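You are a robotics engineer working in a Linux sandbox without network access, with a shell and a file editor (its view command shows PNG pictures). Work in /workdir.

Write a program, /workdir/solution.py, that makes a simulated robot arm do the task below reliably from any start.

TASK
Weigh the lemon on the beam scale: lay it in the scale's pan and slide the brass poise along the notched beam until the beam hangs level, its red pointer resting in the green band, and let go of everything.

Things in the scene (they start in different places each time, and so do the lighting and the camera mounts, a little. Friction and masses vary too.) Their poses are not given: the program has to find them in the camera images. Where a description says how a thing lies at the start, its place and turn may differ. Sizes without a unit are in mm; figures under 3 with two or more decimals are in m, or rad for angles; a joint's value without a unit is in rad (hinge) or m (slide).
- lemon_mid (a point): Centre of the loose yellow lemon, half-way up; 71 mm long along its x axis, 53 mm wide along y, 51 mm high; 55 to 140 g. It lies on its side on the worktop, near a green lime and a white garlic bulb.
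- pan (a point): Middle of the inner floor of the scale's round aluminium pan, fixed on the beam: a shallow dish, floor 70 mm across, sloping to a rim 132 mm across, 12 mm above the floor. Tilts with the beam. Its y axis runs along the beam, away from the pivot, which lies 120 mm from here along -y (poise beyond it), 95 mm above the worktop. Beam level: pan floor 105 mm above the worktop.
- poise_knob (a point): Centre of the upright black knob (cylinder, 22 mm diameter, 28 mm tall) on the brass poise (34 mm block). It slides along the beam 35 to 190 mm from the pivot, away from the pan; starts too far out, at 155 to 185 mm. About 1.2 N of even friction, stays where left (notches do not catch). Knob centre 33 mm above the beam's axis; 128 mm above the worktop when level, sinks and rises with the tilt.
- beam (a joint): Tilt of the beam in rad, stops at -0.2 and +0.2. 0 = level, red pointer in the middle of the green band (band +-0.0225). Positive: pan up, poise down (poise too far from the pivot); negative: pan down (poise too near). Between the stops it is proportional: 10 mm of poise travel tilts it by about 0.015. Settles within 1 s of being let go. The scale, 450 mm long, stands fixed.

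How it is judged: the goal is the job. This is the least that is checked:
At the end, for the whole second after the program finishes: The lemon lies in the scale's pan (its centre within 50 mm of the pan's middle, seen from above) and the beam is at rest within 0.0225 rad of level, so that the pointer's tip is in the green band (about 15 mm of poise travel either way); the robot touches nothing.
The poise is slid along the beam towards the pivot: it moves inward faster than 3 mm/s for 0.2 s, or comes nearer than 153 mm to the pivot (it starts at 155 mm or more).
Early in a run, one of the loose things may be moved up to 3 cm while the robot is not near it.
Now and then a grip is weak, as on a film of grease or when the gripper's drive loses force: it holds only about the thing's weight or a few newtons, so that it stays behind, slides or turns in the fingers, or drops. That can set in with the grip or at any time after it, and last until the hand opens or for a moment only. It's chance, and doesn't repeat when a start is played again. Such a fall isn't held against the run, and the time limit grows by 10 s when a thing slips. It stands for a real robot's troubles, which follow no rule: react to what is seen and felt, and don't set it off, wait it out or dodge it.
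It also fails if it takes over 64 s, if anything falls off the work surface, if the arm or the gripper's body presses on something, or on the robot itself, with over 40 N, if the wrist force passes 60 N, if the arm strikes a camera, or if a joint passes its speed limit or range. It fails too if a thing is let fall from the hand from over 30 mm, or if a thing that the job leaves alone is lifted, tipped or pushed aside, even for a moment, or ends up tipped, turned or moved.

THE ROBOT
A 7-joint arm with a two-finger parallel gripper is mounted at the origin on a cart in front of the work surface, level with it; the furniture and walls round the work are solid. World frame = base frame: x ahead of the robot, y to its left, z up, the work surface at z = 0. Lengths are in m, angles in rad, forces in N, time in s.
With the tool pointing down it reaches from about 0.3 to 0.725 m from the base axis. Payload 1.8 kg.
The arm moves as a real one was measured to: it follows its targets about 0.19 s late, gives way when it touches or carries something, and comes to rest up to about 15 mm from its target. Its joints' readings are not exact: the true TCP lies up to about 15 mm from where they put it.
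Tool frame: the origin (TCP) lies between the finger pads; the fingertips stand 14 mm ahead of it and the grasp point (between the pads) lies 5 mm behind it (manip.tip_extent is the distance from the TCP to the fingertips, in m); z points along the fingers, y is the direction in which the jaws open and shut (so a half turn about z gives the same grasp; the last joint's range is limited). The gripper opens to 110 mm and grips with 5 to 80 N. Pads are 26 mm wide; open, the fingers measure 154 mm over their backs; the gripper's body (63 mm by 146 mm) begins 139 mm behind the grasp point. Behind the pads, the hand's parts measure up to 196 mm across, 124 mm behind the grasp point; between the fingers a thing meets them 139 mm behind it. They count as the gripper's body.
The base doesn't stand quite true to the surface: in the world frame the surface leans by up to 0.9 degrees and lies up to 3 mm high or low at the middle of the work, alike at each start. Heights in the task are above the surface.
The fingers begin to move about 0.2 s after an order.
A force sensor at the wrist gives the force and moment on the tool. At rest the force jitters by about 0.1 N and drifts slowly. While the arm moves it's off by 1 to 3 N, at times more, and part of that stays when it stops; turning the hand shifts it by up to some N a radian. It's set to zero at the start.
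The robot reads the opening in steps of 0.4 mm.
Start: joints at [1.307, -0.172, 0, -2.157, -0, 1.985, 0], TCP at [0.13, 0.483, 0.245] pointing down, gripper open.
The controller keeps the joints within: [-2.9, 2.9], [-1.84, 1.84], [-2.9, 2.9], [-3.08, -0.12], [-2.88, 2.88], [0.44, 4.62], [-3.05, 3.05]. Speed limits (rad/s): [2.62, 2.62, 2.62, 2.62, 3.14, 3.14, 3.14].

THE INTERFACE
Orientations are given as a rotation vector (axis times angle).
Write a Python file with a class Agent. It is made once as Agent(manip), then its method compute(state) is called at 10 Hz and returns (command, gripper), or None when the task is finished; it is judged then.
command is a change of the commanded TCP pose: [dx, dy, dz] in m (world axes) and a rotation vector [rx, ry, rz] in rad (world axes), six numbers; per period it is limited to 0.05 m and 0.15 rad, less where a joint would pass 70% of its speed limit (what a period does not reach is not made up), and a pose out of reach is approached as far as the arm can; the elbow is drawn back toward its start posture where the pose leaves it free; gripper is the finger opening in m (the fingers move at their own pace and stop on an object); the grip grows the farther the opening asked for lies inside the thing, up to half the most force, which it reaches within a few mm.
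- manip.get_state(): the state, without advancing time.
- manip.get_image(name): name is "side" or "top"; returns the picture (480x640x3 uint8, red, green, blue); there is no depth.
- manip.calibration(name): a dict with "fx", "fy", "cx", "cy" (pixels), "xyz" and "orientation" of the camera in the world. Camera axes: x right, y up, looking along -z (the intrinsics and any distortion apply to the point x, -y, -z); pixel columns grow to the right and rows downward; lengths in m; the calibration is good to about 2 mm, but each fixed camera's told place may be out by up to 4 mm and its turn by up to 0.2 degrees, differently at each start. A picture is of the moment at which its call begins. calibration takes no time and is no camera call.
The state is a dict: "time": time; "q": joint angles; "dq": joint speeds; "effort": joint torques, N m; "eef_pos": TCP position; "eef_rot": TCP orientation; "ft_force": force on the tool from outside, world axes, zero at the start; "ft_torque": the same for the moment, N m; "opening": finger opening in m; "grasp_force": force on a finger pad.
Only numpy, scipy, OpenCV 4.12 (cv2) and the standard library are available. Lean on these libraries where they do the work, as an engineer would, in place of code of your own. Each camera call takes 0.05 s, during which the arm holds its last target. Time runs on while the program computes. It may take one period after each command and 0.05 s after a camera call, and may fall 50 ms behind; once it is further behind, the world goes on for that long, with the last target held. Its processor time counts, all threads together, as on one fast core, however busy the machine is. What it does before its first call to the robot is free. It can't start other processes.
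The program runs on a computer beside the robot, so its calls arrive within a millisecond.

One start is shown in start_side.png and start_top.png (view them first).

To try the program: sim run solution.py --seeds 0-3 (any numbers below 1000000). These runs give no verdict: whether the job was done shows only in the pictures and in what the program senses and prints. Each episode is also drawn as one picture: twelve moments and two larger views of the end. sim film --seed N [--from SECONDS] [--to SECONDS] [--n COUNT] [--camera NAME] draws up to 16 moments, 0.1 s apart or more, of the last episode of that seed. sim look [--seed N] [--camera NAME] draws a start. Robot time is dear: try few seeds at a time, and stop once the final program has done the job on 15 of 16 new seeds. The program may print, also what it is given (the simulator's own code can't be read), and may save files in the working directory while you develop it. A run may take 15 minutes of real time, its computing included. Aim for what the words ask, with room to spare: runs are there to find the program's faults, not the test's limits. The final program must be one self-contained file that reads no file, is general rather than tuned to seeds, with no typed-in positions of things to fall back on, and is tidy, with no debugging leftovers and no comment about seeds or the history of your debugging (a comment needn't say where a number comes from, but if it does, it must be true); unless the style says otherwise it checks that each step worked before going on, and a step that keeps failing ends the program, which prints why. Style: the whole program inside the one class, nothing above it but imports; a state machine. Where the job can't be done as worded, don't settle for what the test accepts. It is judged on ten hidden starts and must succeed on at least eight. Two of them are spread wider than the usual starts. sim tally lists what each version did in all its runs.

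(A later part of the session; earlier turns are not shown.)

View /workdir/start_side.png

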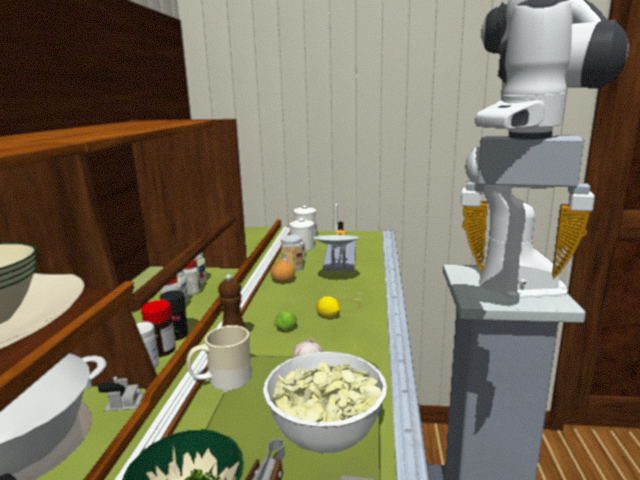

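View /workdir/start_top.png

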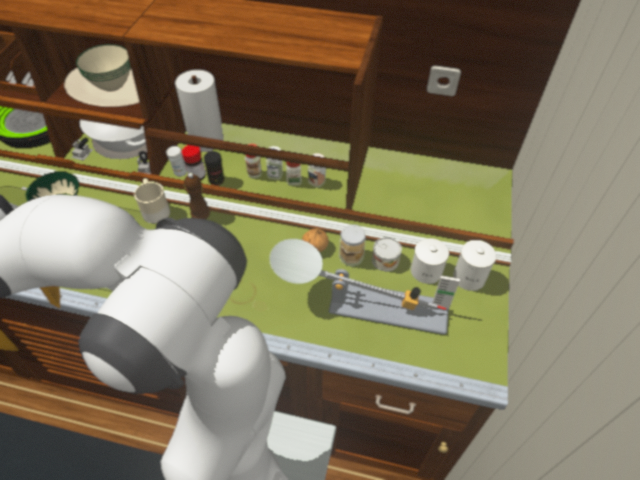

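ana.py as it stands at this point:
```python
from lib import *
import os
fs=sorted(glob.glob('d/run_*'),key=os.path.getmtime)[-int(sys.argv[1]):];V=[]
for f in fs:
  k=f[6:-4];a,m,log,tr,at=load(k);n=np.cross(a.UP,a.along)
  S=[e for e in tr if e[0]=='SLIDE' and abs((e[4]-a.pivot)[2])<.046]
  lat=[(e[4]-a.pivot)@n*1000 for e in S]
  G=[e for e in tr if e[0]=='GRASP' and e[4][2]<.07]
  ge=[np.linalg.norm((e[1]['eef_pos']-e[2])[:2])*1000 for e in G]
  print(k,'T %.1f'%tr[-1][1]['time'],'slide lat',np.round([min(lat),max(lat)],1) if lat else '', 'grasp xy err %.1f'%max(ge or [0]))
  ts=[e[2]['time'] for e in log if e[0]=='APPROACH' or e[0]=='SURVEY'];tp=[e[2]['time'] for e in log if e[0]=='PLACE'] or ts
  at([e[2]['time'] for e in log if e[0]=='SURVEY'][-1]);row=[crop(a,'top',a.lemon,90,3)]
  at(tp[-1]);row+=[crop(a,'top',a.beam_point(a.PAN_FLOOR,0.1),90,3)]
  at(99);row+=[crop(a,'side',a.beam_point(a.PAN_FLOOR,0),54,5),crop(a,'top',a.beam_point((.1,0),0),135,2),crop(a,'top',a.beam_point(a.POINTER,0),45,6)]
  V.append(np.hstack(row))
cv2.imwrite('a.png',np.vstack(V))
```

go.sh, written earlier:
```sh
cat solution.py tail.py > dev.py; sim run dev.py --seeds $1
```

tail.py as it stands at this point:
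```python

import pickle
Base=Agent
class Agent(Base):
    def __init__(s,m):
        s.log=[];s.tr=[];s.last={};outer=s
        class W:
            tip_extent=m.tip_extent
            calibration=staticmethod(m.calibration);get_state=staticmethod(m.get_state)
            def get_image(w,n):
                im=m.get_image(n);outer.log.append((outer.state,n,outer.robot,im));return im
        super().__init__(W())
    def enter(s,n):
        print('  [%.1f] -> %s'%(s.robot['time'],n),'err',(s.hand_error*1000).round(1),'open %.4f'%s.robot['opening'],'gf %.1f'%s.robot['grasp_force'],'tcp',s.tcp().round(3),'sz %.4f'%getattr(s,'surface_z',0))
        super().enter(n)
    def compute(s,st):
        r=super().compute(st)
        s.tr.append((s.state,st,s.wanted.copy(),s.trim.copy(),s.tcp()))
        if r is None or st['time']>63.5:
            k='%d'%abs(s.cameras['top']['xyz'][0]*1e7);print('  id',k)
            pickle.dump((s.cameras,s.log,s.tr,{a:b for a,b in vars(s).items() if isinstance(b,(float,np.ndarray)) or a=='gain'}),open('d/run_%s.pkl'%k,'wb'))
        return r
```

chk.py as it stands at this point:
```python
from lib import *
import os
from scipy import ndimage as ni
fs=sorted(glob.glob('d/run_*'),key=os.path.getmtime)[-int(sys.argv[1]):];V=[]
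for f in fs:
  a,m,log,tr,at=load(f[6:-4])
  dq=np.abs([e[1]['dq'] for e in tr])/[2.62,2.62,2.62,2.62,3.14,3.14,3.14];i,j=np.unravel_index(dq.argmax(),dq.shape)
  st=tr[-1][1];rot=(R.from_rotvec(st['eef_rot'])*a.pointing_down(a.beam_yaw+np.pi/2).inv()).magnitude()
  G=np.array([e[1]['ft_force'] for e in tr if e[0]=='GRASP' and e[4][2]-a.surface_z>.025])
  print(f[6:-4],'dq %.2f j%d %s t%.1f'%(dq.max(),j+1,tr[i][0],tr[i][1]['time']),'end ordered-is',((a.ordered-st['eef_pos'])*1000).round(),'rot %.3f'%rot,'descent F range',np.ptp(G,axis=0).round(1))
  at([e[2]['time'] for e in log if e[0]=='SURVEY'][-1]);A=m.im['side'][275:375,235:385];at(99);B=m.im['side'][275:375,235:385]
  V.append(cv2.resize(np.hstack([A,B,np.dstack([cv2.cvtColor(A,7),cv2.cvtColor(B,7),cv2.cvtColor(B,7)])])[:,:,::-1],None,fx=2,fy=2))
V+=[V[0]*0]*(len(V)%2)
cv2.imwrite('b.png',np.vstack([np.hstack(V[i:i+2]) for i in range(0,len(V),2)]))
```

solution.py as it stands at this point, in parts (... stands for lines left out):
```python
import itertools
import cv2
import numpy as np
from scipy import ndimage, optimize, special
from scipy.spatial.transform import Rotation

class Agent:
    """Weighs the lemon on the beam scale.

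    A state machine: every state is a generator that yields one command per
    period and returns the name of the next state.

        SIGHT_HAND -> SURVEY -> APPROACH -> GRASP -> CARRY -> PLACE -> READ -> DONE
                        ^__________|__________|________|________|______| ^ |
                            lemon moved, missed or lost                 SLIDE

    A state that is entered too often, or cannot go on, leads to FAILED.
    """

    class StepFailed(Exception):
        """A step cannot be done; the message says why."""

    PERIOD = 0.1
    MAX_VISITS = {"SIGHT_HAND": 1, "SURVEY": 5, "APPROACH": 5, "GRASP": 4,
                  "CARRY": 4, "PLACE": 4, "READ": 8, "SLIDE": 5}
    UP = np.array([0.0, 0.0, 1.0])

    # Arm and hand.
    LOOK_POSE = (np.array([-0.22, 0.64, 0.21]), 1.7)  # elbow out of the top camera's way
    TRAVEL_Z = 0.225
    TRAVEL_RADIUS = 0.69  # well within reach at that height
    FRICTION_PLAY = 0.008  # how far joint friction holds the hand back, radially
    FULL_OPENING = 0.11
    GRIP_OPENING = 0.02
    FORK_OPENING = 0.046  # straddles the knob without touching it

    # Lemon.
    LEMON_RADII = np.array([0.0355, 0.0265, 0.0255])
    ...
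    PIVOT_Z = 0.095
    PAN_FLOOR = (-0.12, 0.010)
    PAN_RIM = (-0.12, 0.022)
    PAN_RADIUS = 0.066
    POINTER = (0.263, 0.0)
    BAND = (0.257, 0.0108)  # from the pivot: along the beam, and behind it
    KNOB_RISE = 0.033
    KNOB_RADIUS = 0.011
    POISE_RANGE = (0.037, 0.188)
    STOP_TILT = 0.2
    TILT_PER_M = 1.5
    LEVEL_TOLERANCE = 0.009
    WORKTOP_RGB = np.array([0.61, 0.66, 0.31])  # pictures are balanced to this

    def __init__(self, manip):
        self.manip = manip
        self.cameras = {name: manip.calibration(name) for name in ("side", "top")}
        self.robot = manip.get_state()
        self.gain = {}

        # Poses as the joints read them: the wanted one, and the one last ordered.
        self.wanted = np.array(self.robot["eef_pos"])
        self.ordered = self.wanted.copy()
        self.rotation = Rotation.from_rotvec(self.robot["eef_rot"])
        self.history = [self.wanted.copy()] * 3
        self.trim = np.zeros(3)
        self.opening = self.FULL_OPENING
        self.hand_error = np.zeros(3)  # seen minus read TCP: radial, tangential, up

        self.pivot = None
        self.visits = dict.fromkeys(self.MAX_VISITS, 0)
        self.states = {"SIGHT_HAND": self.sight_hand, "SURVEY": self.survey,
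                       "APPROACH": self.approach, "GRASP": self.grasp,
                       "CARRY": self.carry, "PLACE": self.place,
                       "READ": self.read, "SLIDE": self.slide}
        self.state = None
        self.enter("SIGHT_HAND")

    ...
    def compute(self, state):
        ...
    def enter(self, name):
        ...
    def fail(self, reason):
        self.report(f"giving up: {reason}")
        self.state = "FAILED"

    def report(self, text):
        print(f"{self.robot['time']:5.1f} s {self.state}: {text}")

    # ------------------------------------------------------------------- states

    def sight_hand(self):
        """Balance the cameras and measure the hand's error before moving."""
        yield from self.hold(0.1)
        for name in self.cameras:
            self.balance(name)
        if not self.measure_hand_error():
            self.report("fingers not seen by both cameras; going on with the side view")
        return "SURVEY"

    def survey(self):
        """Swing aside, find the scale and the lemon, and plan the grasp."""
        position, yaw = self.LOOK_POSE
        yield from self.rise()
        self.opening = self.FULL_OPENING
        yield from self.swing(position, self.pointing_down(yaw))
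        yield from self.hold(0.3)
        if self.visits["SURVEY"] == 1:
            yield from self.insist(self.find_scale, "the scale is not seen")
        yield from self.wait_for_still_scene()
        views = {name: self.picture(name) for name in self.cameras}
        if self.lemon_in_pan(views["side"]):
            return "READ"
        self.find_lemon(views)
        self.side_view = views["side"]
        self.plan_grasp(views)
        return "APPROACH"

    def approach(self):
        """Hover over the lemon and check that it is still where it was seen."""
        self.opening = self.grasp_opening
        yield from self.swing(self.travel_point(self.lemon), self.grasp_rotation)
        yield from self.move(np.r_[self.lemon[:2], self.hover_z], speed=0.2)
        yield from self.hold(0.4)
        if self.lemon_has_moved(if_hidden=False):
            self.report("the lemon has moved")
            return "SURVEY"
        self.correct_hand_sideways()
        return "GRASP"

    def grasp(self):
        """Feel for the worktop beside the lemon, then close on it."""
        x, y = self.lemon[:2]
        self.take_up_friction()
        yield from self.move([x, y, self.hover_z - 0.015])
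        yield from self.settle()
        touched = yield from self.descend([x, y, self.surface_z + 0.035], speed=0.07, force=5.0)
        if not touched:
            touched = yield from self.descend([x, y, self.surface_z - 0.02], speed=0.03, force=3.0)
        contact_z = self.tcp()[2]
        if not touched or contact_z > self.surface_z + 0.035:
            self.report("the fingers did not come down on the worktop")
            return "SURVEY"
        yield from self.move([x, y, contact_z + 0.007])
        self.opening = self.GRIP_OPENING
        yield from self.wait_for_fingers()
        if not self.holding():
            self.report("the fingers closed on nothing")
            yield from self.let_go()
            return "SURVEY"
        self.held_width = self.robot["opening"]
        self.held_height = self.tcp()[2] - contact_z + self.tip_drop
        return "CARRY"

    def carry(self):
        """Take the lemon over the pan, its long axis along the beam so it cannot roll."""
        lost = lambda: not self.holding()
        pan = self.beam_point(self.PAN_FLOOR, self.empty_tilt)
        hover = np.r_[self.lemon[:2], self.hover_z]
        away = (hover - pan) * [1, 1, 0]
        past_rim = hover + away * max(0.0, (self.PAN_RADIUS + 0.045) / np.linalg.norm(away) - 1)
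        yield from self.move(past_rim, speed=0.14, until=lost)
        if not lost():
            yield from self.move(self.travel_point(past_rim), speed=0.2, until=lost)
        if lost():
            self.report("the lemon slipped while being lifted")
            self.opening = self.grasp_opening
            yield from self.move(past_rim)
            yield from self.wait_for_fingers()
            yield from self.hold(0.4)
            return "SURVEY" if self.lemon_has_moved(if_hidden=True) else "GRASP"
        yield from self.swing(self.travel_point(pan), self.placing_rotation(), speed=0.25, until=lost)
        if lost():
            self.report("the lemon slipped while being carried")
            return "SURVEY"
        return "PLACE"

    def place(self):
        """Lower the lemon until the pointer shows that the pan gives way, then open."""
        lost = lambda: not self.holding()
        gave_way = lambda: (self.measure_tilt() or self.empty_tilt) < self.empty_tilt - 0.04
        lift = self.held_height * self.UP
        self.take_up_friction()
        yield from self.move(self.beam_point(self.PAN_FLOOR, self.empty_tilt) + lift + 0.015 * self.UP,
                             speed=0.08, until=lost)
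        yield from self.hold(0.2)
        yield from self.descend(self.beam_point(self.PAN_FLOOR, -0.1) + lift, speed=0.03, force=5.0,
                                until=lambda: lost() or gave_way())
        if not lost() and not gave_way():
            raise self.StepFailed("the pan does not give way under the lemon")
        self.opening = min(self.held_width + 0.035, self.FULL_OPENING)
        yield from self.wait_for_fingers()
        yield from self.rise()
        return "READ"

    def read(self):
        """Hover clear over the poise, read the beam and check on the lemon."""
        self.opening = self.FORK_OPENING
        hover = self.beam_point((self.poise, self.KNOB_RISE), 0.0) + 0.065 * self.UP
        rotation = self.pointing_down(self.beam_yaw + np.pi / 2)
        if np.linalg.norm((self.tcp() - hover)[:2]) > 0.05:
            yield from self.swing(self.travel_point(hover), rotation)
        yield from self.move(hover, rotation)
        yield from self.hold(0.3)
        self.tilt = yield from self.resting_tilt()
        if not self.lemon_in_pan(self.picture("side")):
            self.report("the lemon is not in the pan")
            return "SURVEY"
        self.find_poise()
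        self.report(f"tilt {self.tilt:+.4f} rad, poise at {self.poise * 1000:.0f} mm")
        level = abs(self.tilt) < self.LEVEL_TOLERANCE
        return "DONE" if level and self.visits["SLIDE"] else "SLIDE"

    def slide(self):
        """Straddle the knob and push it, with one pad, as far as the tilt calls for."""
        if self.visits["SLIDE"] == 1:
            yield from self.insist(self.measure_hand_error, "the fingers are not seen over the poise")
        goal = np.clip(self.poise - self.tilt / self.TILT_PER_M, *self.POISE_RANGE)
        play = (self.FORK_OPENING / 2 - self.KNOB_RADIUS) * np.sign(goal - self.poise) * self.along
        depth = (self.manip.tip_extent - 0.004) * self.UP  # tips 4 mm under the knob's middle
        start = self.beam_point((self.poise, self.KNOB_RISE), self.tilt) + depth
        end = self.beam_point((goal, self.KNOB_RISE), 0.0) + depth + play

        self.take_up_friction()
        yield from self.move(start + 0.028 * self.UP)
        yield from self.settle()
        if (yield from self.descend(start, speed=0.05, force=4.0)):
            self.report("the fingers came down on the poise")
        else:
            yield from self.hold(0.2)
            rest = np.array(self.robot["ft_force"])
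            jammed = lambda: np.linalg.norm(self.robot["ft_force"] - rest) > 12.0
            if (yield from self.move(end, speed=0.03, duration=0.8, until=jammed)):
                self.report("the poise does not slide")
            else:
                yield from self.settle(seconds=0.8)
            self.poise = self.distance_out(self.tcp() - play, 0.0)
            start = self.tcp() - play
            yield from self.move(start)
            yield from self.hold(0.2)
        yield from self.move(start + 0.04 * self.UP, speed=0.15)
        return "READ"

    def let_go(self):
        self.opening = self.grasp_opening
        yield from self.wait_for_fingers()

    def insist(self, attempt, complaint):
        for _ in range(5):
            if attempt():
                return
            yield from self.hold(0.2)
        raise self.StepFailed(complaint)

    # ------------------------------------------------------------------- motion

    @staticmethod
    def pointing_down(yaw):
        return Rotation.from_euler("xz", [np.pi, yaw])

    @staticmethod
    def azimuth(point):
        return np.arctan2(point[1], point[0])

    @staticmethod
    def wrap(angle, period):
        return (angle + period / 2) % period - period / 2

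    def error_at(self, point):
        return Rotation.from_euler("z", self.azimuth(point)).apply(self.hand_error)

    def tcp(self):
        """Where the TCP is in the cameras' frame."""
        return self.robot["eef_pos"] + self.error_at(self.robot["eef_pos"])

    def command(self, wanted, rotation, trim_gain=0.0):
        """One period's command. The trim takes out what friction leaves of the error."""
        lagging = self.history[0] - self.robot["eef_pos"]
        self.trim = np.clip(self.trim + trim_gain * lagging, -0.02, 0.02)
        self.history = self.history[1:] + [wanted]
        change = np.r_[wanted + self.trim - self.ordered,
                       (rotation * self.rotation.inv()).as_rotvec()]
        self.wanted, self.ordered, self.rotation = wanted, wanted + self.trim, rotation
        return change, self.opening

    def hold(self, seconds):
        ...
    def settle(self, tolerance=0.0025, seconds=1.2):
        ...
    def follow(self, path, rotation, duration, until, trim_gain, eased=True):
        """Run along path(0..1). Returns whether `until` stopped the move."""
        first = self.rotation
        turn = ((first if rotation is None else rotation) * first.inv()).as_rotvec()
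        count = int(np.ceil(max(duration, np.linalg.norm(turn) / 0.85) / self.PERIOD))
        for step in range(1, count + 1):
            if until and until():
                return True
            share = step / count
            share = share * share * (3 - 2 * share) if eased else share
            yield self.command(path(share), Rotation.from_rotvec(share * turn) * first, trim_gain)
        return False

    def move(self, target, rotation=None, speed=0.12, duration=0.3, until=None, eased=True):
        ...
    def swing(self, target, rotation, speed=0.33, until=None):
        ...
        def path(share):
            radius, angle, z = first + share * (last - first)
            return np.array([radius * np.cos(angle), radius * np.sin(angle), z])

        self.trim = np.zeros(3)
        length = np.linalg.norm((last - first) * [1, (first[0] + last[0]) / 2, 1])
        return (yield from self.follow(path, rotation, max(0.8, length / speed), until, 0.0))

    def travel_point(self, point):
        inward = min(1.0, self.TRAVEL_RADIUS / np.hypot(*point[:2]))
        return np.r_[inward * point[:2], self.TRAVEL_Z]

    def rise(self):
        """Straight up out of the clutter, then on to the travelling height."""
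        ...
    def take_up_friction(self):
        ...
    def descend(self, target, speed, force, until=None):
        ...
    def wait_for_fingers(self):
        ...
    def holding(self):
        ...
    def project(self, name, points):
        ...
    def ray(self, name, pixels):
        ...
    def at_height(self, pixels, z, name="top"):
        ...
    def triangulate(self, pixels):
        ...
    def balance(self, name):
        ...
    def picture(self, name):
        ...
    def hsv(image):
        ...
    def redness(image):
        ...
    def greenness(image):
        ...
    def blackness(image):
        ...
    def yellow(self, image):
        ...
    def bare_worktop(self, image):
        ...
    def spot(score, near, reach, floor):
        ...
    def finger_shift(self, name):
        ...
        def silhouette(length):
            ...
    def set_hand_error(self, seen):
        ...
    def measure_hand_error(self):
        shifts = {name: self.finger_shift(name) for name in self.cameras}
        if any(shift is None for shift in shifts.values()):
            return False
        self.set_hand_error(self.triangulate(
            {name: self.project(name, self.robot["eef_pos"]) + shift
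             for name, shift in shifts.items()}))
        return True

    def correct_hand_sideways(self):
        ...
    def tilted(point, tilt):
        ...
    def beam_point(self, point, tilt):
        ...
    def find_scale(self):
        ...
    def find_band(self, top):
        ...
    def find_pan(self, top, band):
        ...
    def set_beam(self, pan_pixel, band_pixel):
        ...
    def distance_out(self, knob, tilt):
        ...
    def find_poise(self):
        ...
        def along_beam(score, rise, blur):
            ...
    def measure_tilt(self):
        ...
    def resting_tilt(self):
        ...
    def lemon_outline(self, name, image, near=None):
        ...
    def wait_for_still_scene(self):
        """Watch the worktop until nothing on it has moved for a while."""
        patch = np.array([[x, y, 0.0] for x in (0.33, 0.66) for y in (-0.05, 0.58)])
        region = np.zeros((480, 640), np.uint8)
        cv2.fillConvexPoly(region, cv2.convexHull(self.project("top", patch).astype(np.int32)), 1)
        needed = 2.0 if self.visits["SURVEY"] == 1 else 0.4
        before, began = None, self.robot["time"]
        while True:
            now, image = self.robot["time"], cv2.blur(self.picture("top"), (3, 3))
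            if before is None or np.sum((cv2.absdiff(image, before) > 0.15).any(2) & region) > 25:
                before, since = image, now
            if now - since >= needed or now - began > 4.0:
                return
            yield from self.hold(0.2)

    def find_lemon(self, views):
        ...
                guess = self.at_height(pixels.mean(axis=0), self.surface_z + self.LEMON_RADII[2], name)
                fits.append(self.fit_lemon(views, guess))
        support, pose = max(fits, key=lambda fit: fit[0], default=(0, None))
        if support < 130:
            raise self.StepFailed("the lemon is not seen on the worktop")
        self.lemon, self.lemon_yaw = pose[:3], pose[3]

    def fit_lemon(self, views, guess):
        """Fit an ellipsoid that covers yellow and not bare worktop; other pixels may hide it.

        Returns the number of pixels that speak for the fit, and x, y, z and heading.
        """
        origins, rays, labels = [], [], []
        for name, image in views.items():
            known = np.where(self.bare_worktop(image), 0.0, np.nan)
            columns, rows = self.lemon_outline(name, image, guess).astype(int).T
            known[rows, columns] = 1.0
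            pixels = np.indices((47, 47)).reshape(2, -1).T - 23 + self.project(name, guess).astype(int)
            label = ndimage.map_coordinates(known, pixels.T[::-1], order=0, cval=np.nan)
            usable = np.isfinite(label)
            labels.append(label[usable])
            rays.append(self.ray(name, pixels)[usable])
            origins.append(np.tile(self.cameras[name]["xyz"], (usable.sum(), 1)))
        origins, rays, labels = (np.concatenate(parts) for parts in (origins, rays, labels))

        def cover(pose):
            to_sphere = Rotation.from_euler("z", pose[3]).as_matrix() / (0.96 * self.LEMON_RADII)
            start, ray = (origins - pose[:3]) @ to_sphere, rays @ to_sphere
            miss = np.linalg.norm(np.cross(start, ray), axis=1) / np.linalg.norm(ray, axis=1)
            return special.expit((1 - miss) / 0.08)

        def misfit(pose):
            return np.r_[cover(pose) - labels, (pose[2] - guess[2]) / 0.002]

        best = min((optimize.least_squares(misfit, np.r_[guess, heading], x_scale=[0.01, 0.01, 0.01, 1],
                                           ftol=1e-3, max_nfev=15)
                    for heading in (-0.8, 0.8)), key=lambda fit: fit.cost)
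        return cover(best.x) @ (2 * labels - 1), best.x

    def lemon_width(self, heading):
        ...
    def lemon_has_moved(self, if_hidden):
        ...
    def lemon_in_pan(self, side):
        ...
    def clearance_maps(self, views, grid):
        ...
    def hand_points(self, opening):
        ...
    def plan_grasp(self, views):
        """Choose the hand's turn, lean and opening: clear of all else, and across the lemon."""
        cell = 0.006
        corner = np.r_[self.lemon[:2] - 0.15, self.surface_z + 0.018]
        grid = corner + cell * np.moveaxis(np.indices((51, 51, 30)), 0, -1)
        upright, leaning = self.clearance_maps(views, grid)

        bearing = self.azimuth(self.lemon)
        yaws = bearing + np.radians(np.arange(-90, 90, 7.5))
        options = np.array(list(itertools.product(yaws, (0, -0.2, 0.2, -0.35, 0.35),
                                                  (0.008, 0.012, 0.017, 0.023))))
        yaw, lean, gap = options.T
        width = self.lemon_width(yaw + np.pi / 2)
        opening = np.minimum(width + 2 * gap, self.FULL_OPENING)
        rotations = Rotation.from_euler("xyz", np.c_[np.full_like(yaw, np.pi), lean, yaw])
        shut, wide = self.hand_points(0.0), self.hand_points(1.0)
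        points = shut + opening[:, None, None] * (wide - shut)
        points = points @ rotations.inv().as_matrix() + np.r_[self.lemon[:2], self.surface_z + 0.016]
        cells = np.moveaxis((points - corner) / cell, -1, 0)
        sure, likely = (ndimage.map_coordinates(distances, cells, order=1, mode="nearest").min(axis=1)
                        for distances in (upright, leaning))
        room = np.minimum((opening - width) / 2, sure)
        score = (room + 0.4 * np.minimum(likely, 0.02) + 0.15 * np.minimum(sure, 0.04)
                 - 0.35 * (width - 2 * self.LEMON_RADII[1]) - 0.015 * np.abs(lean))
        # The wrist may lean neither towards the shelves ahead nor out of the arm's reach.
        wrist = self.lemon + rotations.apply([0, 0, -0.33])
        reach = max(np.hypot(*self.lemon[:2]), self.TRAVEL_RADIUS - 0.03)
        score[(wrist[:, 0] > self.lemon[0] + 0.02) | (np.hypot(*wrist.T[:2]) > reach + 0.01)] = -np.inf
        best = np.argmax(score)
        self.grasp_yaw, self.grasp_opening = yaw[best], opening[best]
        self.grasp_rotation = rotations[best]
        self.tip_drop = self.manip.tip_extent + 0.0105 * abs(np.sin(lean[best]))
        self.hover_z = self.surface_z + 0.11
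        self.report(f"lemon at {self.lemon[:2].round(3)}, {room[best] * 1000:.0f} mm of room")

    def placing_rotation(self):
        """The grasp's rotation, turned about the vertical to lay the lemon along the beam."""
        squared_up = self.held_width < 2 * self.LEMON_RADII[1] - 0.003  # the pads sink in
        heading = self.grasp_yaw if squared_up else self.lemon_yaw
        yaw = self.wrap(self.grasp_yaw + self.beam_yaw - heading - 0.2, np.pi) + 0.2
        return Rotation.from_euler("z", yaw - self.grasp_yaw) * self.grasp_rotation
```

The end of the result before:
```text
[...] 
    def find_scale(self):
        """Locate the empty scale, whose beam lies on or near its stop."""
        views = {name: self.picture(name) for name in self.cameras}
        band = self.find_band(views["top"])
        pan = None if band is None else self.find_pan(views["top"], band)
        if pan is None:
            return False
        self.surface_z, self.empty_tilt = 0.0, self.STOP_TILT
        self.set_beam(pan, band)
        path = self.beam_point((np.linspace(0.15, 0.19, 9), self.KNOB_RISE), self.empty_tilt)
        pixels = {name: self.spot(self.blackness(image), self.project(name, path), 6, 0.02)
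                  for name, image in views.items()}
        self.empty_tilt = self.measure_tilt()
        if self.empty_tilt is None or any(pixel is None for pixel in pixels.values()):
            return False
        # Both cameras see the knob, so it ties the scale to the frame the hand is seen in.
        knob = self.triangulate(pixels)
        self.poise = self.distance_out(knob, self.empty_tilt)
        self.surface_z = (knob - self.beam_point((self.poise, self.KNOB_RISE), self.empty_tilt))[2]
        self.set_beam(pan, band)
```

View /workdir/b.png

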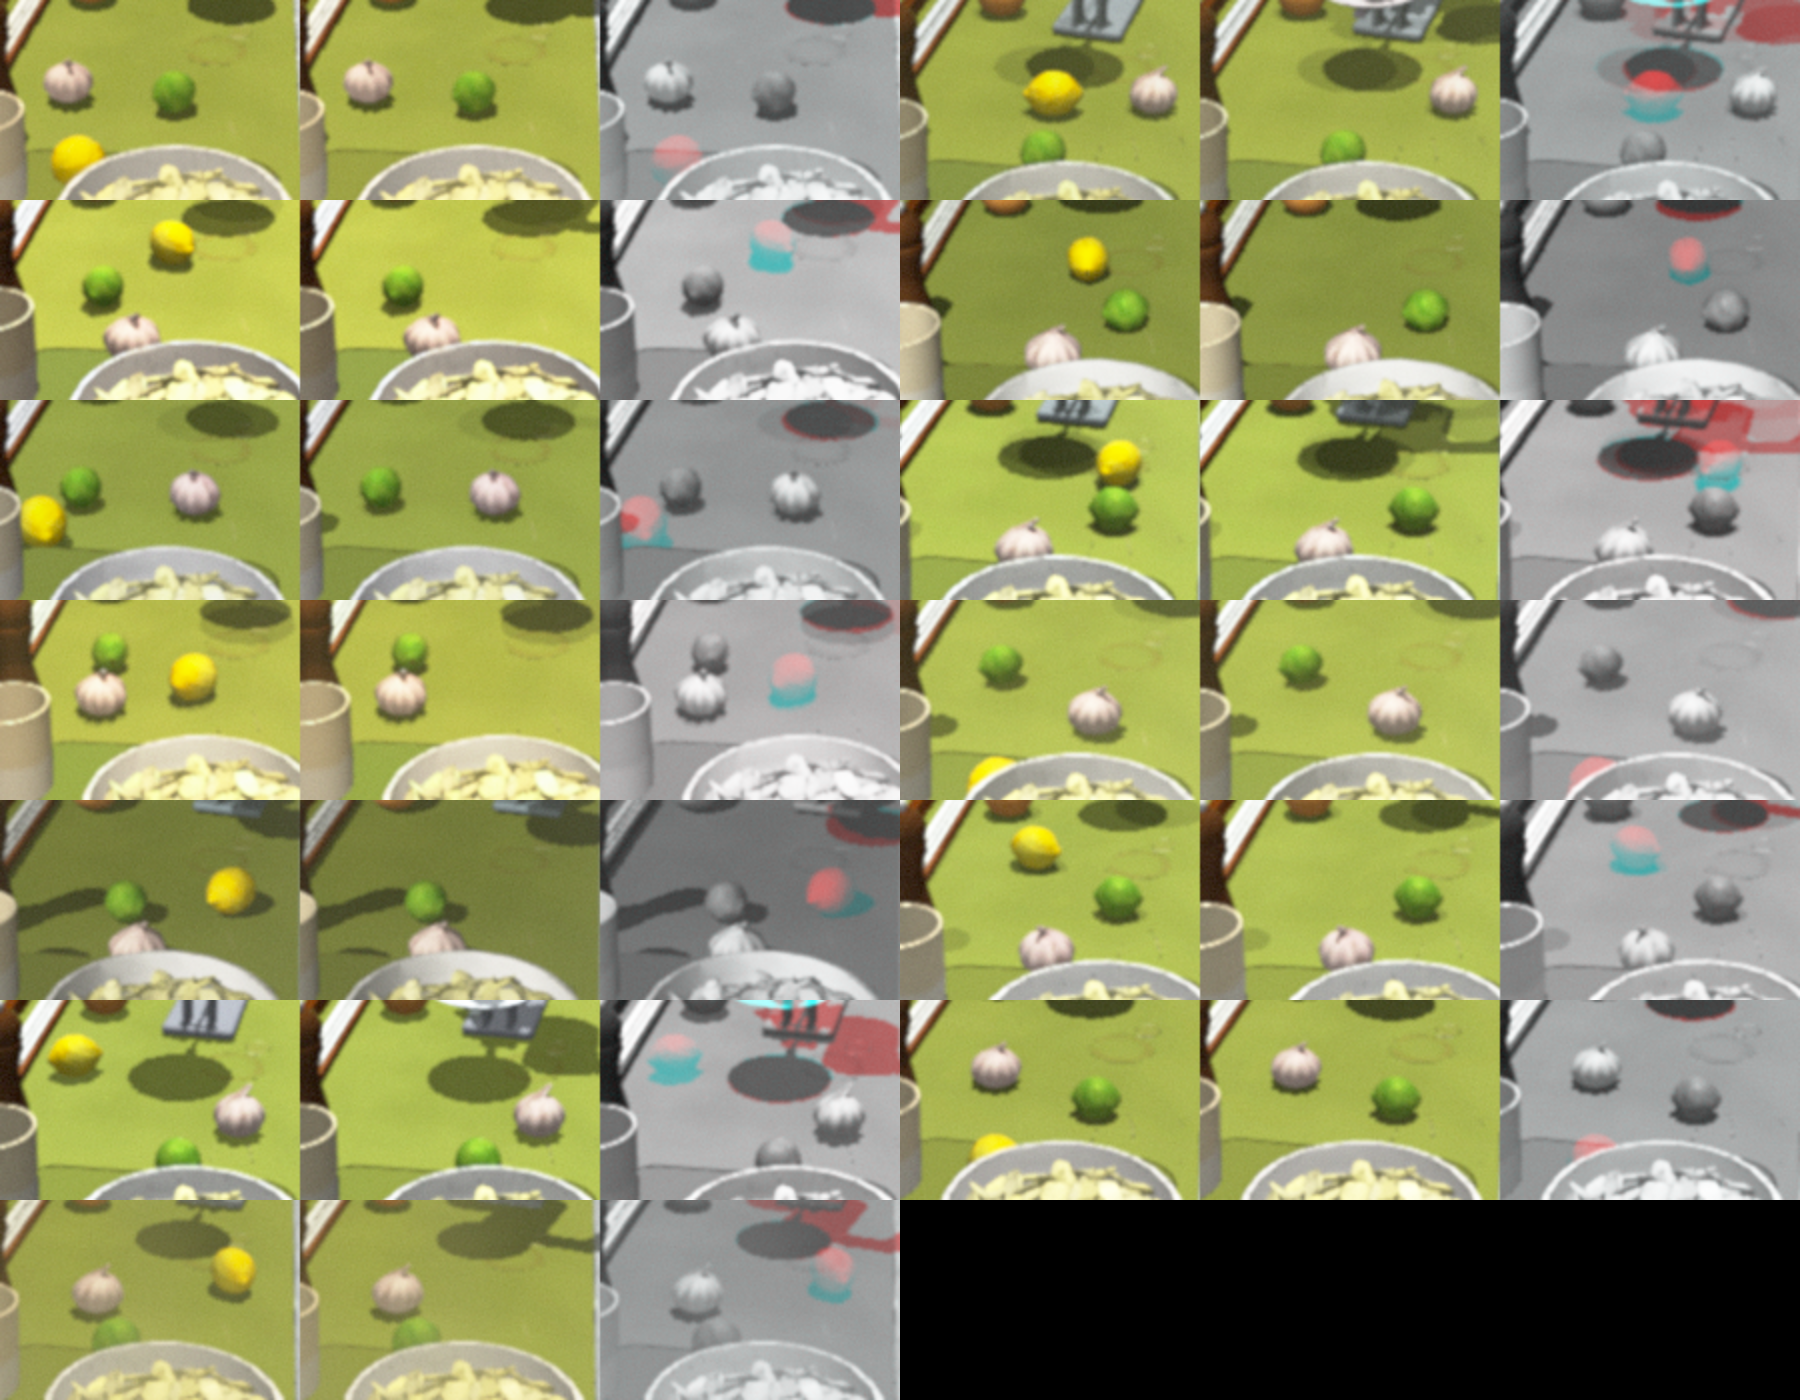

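```bash
cd /workdir; python3 - <<'E'
s=open('solution.py').read()
def rep(a,b):
    global s
    assert s.count(a)==1,(s.count(a),a); s=s.replace(a,b)
def between(a,b,new):
    global s
    i=s.index(a);j=s.index(b,i);s=s[:i]+new+s[j:]
between("        SIGHT_HAND -> SURVEY","    A state that is",'''        SIGHT_HAND -> SURVEY -> APPROACH -> GRASP -> CARRY -> PLACE -> READ -> DONE
        READ -> SLIDE -> READ    until the beam is level
        back to SURVEY or GRASP  when the lemon has moved, was missed or slipped

''')
rep('''leads to FAILED.
''','''leads to FAILED.

    Points are in the frame in which the cameras see things, unless said otherwise.
    The hand's attitude is (lean, yaw): its lean about the jaws' axis from pointing
    straight down, and its turn about the vertical.
''')
rep("    LOOK_POSE = (np.array([-0.22, 0.64, 0.21]), 1.7)  # elbow out of the top camera's way\n",
"    LOOK_POINT = np.array([-0.22, 0.64, 0.21])  # elbow out of the top camera's way\n    LOOK_ATTITUDE = np.array([0.0, 1.7])\n")
between("        # Poses as the joints","        self.visits =",'''        # The TCP as the joints read it: where it is wanted, and what was last ordered.
        self.wanted = np.array(self.robot["eef_pos"])
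        self.ordered = self.wanted.copy()
        self.history = [self.wanted] * 3  # the arm follows this many periods late
        self.trim = np.zeros(3)
        hand_x = Rotation.from_rotvec(self.robot["eef_rot"]).apply([1, 0, 0])
        self.attitude = np.array([0.0, self.azimuth(hand_x)])
        self.opening = self.FULL_OPENING
        self.hand_error = np.zeros(3)  # seen minus read TCP: radial, tangential, up

        # The scale, the lemon and the grasp, as they become known.
        self.surface_z = self.pivot = self.along = self.beam_yaw = None
        self.empty_tilt = self.tilt = self.poise = None
        self.lemon = self.lemon_yaw = self.side_view = None
        self.looked_twice = False
        self.grasp_attitude = self.grasp_opening = self.held_width = self.held_height = None

''')
rep("    TRAVEL_Z = 0.225\n","    HOVER_Z = 0.11\n    TRAVEL_Z = 0.225\n")
rep("        self.hover_z = self.surface_z + 0.11\n","")
s=s.replace("self.hover_z","self.surface_z + self.HOVER_Z")
rep("        position, yaw = self.LOOK_POSE\n","")
rep("self.swing(position, self.pointing_down(yaw))","self.swing(self.LOOK_POINT, self.LOOK_ATTITUDE)")
rep("self.travel_point(self.lemon), self.grasp_rotation)","self.travel_point(self.lemon), self.grasp_attitude)")
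rep('''        if self.lemon_has_moved(if_hidden=False):
''','''        self.looked_twice = not self.looked_twice and self.lemon_has_moved(if_hidden=False)
        if self.looked_twice:
''')
rep('''            yield from self.let_go()
''','''            self.opening = self.grasp_opening
            yield from self.wait_for_fingers()
''')
between("    def let_go","    def insist","")
rep("        self.held_height = self.tcp()[2] - contact_z + self.tip_drop\n","        self.held_height = self.tcp()[2] - contact_z + self.manip.tip_extent\n")
between("        self.grasp_yaw, self.grasp_opening =","        self.report(f\"lemon at","        self.grasp_attitude, self.grasp_opening = np.array([lean[best], yaw[best]]), opening[best]\n")
s=s.replace("self.placing_rotation()","self.placing_attitude()")
s=s[:s.index("    def placing_rotation")]+'''    def placing_attitude(self):
        """The grasp's attitude, turned about the vertical to lay the lemon along the beam."""
        lean, yaw = self.grasp_attitude
        squared_up = self.held_width < 2 * self.LEMON_RADII[1] - 0.003  # the pads sink in
        heading = yaw if squared_up else self.lemon_yaw
        return np.array([lean, (yaw + self.beam_yaw - heading + np.pi / 2) % np.pi - np.pi / 2])
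'''
between("    @staticmethod\n    def wrap","    def error_at","")
rep('''    def pointing_down(yaw):
        return Rotation.from_euler("xz", [np.pi, yaw])''','''    def orientation(attitude):
        return Rotation.from_euler("yz", attitude) * Rotation.from_euler("x", np.pi)''')
rep('Rotation.from_euler("xyz", np.c_[np.full_like(yaw, np.pi), lean, yaw])','self.orientation(np.c_[lean, yaw])')
rep("rotation = self.pointing_down(self.beam_yaw + np.pi / 2)","attitude = np.array([0.0, self.beam_yaw + np.pi / 2])  # jaws along the beam")
rep("self.travel_point(hover), rotation)\n        yield from self.move(hover, rotation)","self.travel_point(hover), attitude)\n        yield from self.move(hover, attitude)")
between("    def command(","    def travel_point",'''    def command(self, wanted, attitude, trim_gain=0.0):
        """One period's command. The trim takes out the error that friction leaves."""
        error = self.history[0] - self.robot["eef_pos"]
        self.trim = np.clip(self.trim + trim_gain * error, -0.02, 0.02)
        self.history = self.history[1:] + [wanted]
        turn = self.orientation(attitude) * self.orientation(self.attitude).inv()
        change = np.r_[wanted + self.trim - self.ordered, turn.as_rotvec()]
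        self.wanted, self.ordered, self.attitude = wanted, wanted + self.trim, attitude
        return change, self.opening

    def hold(self, seconds):
        for _ in range(round(seconds / self.PERIOD)):
            yield self.command(self.wanted, self.attitude)

    def settle(self, seconds=1.2):
        yield from self.hold(0.2)
        for _ in range(round(seconds / self.PERIOD)):
            if np.linalg.norm(self.wanted - self.robot["eef_pos"]) < 0.0025:
                return
            yield self.command(self.wanted, self.attitude, trim_gain=0.3)

    def follow(self, path, attitude, duration, until, trim_gain=0.0, eased=True):
        """Run along path(0..1). Returns whether `until` stopped the move."""
        first = self.attitude
        turn = np.zeros(2) if attitude is None else attitude - first
        count = int(np.ceil(max(duration, np.linalg.norm(turn) / 0.85) / self.PERIOD))
        for step in range(1, count + 1):
            if until and until():
                return True
            share = step / count
            share = share * share * (3 - 2 * share) if eased else share
            yield self.command(path(share), first + share * turn, trim_gain)
        return False

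    def move(self, target, attitude=None, speed=0.12, duration=0.3, until=None, eased=True):
        """A straight move; a slow one is trimmed on the way."""
        first, last = self.wanted, target - self.error_at(target)
        duration = max(duration, np.linalg.norm(last - first) / speed)
        return (yield from self.follow(lambda share: first + share * (last - first), attitude,
                                       duration, until, 0.27 if speed < 0.1 else 0.0, eased))

    def swing(self, target, attitude, speed=0.33, until=None):
        """A move round the base, which keeps the hand away from the robot."""
        first, last = (np.array([np.hypot(*p[:2]), self.azimuth(p), p[2]])
                       for p in (self.wanted, target - self.error_at(target)))

        def path(share):
            radius, angle, z = first + share * (last - first)
            return np.array([radius * np.cos(angle), radius * np.sin(angle), z])

        self.trim = np.zeros(3)
        length = np.linalg.norm((last - first) * [1, (first[0] + last[0]) / 2, 1])
        wrist_turn = abs((attitude - self.attitude)[1] - (last - first)[1])
        duration = max(0.8, length / speed, wrist_turn / 0.9)
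        return (yield from self.follow(path, attitude, duration, until))

''')
rep('''        if not lost() and not gave_way():
            raise''','''        slipped = lost()
        if slipped:
            self.report("the lemon slipped over the pan")
        elif not gave_way():
            raise''')
rep('''        yield from self.rise()
        return "READ"''','''        yield from self.rise()
        return "SURVEY" if slipped and not self.lemon_in_pan(self.picture("side")) else "READ"''')
rep('''        if self.visits["SLIDE"] == 1:
            yield from self.insist(self.measure_hand_error, "the fingers are not seen over the poise")
''','''        if not self.measure_hand_error():
            self.report("fingers not seen by both cameras; keeping the hand's last known error")
''')
between("    def insist","    # ---------------------------------------------------------------","")
rep('''        if self.visits["SURVEY"] == 1:
            yield from self.insist(self.find_scale, "the scale is not seen")
''','''        if self.visits["SURVEY"] == 1:
            for _ in range(5):
                if self.find_scale():
                    break
                yield from self.hold(0.3)
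            else:
                raise self.StepFailed("the scale is not seen")
''')
rep("now - began > 4.0","now - began > needed + 2.0")
rep('''            start = self.tcp() - play
            yield from self.move(start)
''','''            knob = self.tcp() - play  # back off, so that the beam swings free
            yield from self.move(knob)
''')
rep("        start = self.beam_point((self.poise, self.KNOB_RISE), self.tilt) + depth","        knob = self.beam_point((self.poise, self.KNOB_RISE), self.tilt) + depth")
rep("self.move(start + 0.028","self.move(knob + 0.028");rep("self.descend(start, speed=0.05","self.descend(knob, speed=0.05");rep("self.move(start + 0.04","self.move(knob + 0.04")
rep("        depth = (self.manip.tip_extent - 0.004) * self.UP  # tips 4 mm under the knob's middle\n","        depth = (self.manip.tip_extent - 0.004) * self.UP  # tips 4 mm under the knob's middle\n")
rep('''        return True

    def correct_hand''','''        return True

    def correct_hand''')
rep("def fit_lemon","def fit_lemon")
open('solution.py','w').write(s)
t=open('tail.py').read()
t=t.replace("im=m.get_image(n);outer.log.append((outer.state,n,outer.robot,im));return im","""im=m.get_image(n);k=(outer.state,outer.visits[outer.state],n)
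                old=[i for i,e in enumerate(outer.log) if e[4]==k]
                if len(old)>1: del outer.log[old[-1]]
                outer.log.append((outer.state,n,outer.robot,im,k));return im""").replace("getattr(s,'surface_z',0)","(s.surface_z or 0)")
open('tail.py','w').write(t)
E
sed -i 's/a.pointing_down(a.beam_yaw+np.pi\/2)/a.orientation([0,a.beam_yaw+np.pi\/2])/' chk.py
awk 'length>105' solution.py; grep -n "rotation\b\|tip_drop\|wrap\|insist" solution.py
sh go.sh 100-107 | grep -v "drawn\|SIGHT_HAND err\|> APPR\|> SLIDE\|> READ\|> GRASP\|> PLACE\|\[0.1\]\|printed"; python3 ana.py 8; python3 chk.py 8
```

View /workdir/a.png

View /workdir/b.png

```text
            return ndimage.map_coordinates(cv2.GaussianBlur(score, (0, 0), blur), pixels.T[::-1], order=1)
497:        rotation = Rotation.from_rotvec(self.robot["eef_rot"])
510:                pixels = self.project(name, position + rotation.apply(corners))
seed 100: ran (35.1 s, 0.05 s of it while the program computed)
  peaks (forces smoothed over 0.04 s; joint_speed as a share of its limit): {'wrist_N': 7.34, 'joint_speed': 0.42}
      6.0 s SURVEY: lemon at [0.576 0.282], 23 mm of room
      [14.8] -> CARRY err [ -7.    1.8 -10.7] open 0.0468 gf 40.0 tcp [0.581 0.284 0.013] sz -0.0053
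     25.2 s READ: tilt +0.1333 rad, poise at 183 mm
     33.6 s READ: tilt +0.0039 rad, poise at 93 mm
      [33.6] -> DONE err [-0.7  2.9 -7.5] open 0.0460 gf 0.0 tcp [ 0.512 -0.239  0.187] sz -0.0053
      id 2943529
seed 101: ran (36.01 s, 0.06 s of it while the program computed)
  peaks (forces smoothed over 0.04 s; joint_speed as a share of its limit): {'wrist_N': 8.82, 'joint_speed': 0.42}
      6.0 s SURVEY: lemon at [0.447 0.246], 23 mm of room
      [14.1] -> CARRY err [-7.5  4.3 -8.5] open 0.0464 gf 40.0 tcp [0.448 0.247 0.011] sz 0.0014
     26.6 s READ: tilt +0.1120 rad, poise at 163 mm
     34.6 s READ: tilt +0.0023 rad, poise at 88 mm
      [34.6] -> DONE err [-8.8  5.  -2. ] open 0.0460 gf 0.0 tcp [ 0.461 -0.15   0.191] sz 0.0014
      id 2817805
seed 102: ran (5.1 s)
  peaks (forces smoothed over 0.04 s; joint_speed as a share of its limit): {'wrist_N': 2.36, 'joint_speed': 0.31}
      3.8 s SURVEY: giving up: the scale is not seen
      id 2575919
seed 103: ran (32.96 s, 0.16 s of it while the program computed)
  peaks (forces smoothed over 0.04 s; joint_speed as a share of its limit): {'wrist_N': 8.81, 'joint_speed': 0.44}
      6.0 s SURVEY: lemon at [0.388 0.242], 23 mm of room
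      [13.6] -> CARRY err [-7.3  9.4 -7.2] open 0.0484 gf 40.0 tcp [0.389 0.244 0.01 ] sz -0.0014
     23.4 s READ: tilt +0.1106 rad, poise at 181 mm
     31.5 s READ: tilt +0.0000 rad, poise at 106 mm
      [31.5] -> DONE err [-11.7  10.3  -4.9] open 0.0460 gf 0.0 tcp [ 0.473 -0.277  0.189] sz -0.0014
      id 2764358
seed 104: ran (32.83 s, 0.13 s of it while the program computed)
  peaks (forces smoothed over 0.04 s; joint_speed as a share of its limit): {'wrist_N': 7.47, 'joint_speed': 0.4}
      6.0 s SURVEY: lemon at [0.467 0.41 ], 23 mm of room
      [13.1] -> CARRY err [-9.3  8.  -9.9] open 0.0468 gf 40.0 tcp [0.468 0.409 0.01 ] sz -0.0017
     23.1 s READ: tilt +0.0916 rad, poise at 165 mm
     31.4 s READ: tilt +0.0000 rad, poise at 103 mm
      [31.4] -> DONE err [-11.9   3.7  -4.4] open 0.0460 gf 0.0 tcp [ 0.447 -0.187  0.189] sz -0.0017
      id 2869744
seed 105: ran (33.98 s, 0.13 s of it while the program computed)
  peaks (forces smoothed over 0.04 s; joint_speed as a share of its limit): {'wrist_N': 7.58, 'joint_speed': 0.41}
      6.0 s SURVEY: lemon at [0.48  0.377], 23 mm of room
      [13.3] -> CARRY err [-7.7  7.2 -5.1] open 0.0480 gf 40.0 tcp [0.48  0.376 0.015] sz 0.0012
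     24.4 s READ: tilt +0.0870 rad, poise at 166 mm
     32.5 s READ: tilt -0.0017 rad, poise at 106 mm
      [32.5] -> DONE err [-7.5  7.5 -0.7] open 0.0460 gf 0.0 tcp [ 0.448 -0.147  0.191] sz 0.0012
      id 2771594
seed 106: ran (33.29 s, 0.09 s of it while the program computed)
  peaks (forces smoothed over 0.04 s; joint_speed as a share of its limit): {'wrist_N': 8.66, 'joint_speed': 0.42}
      6.0 s SURVEY: lemon at [0.498 0.174], 23 mm of room
      [14.4] -> CARRY err [-7.7  4.3 -7.4] open 0.0468 gf 40.0 tcp [0.499 0.175 0.013] sz -0.0014
     23.6 s READ: tilt +0.1195 rad, poise at 184 mm
     31.8 s READ: tilt +0.0020 rad, poise at 104 mm
      [31.8] -> DONE err [-5.6  0.1 -2.9] open 0.0460 gf 0.0 tcp [ 0.419 -0.226  0.19 ] sz -0.0014
      id 2961050
seed 107: ran (32.33 s, 0.08 s of it while the program computed)
  peaks (forces smoothed over 0.04 s; joint_speed as a share of its limit): {'wrist_N': 8.45, 'joint_speed': 0.41}
      6.0 s SURVEY: lemon at [0.433 0.237], 23 mm of room
      [14.3] -> CARRY err [ -6.4   3.1 -11.3] open 0.0480 gf 39.9 tcp [0.434 0.238 0.008] sz -0.0051
     24.0 s READ: tilt +0.0730 rad, poise at 171 mm
     30.9 s READ: tilt +0.0025 rad, poise at 122 mm
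      [30.9] -> DONE err [-3.7  4.3 -5.2] open 0.0460 gf 0.0 tcp [ 0.433 -0.15   0.185] sz -0.0051
      id 2857980
8 run
Traceback (most recent call last):
  File "/workdir/ana.py", line 5, in <module>
    k=f[6:-4];a,m,log,tr,at=load(k);n=np.cross(a.UP,a.along)
                                      ~~~~~~~~^^^^^^^^^^^^^^
ValueError: At least one array has zero dimension
Traceback (most recent call last):
  File "/workdir/chk.py", line 8, in <module>
    st=tr[-1][1];rot=(R.from_rotvec(st['eef_rot'])*a.orientation([0,a.beam_yaw+np.pi/2]).inv()).magnitude()
                                                                    ~~~~~~~~~~^~~~~~~~
TypeError: unsupported operand type(s) for +: 'NoneType' and 'float'
```

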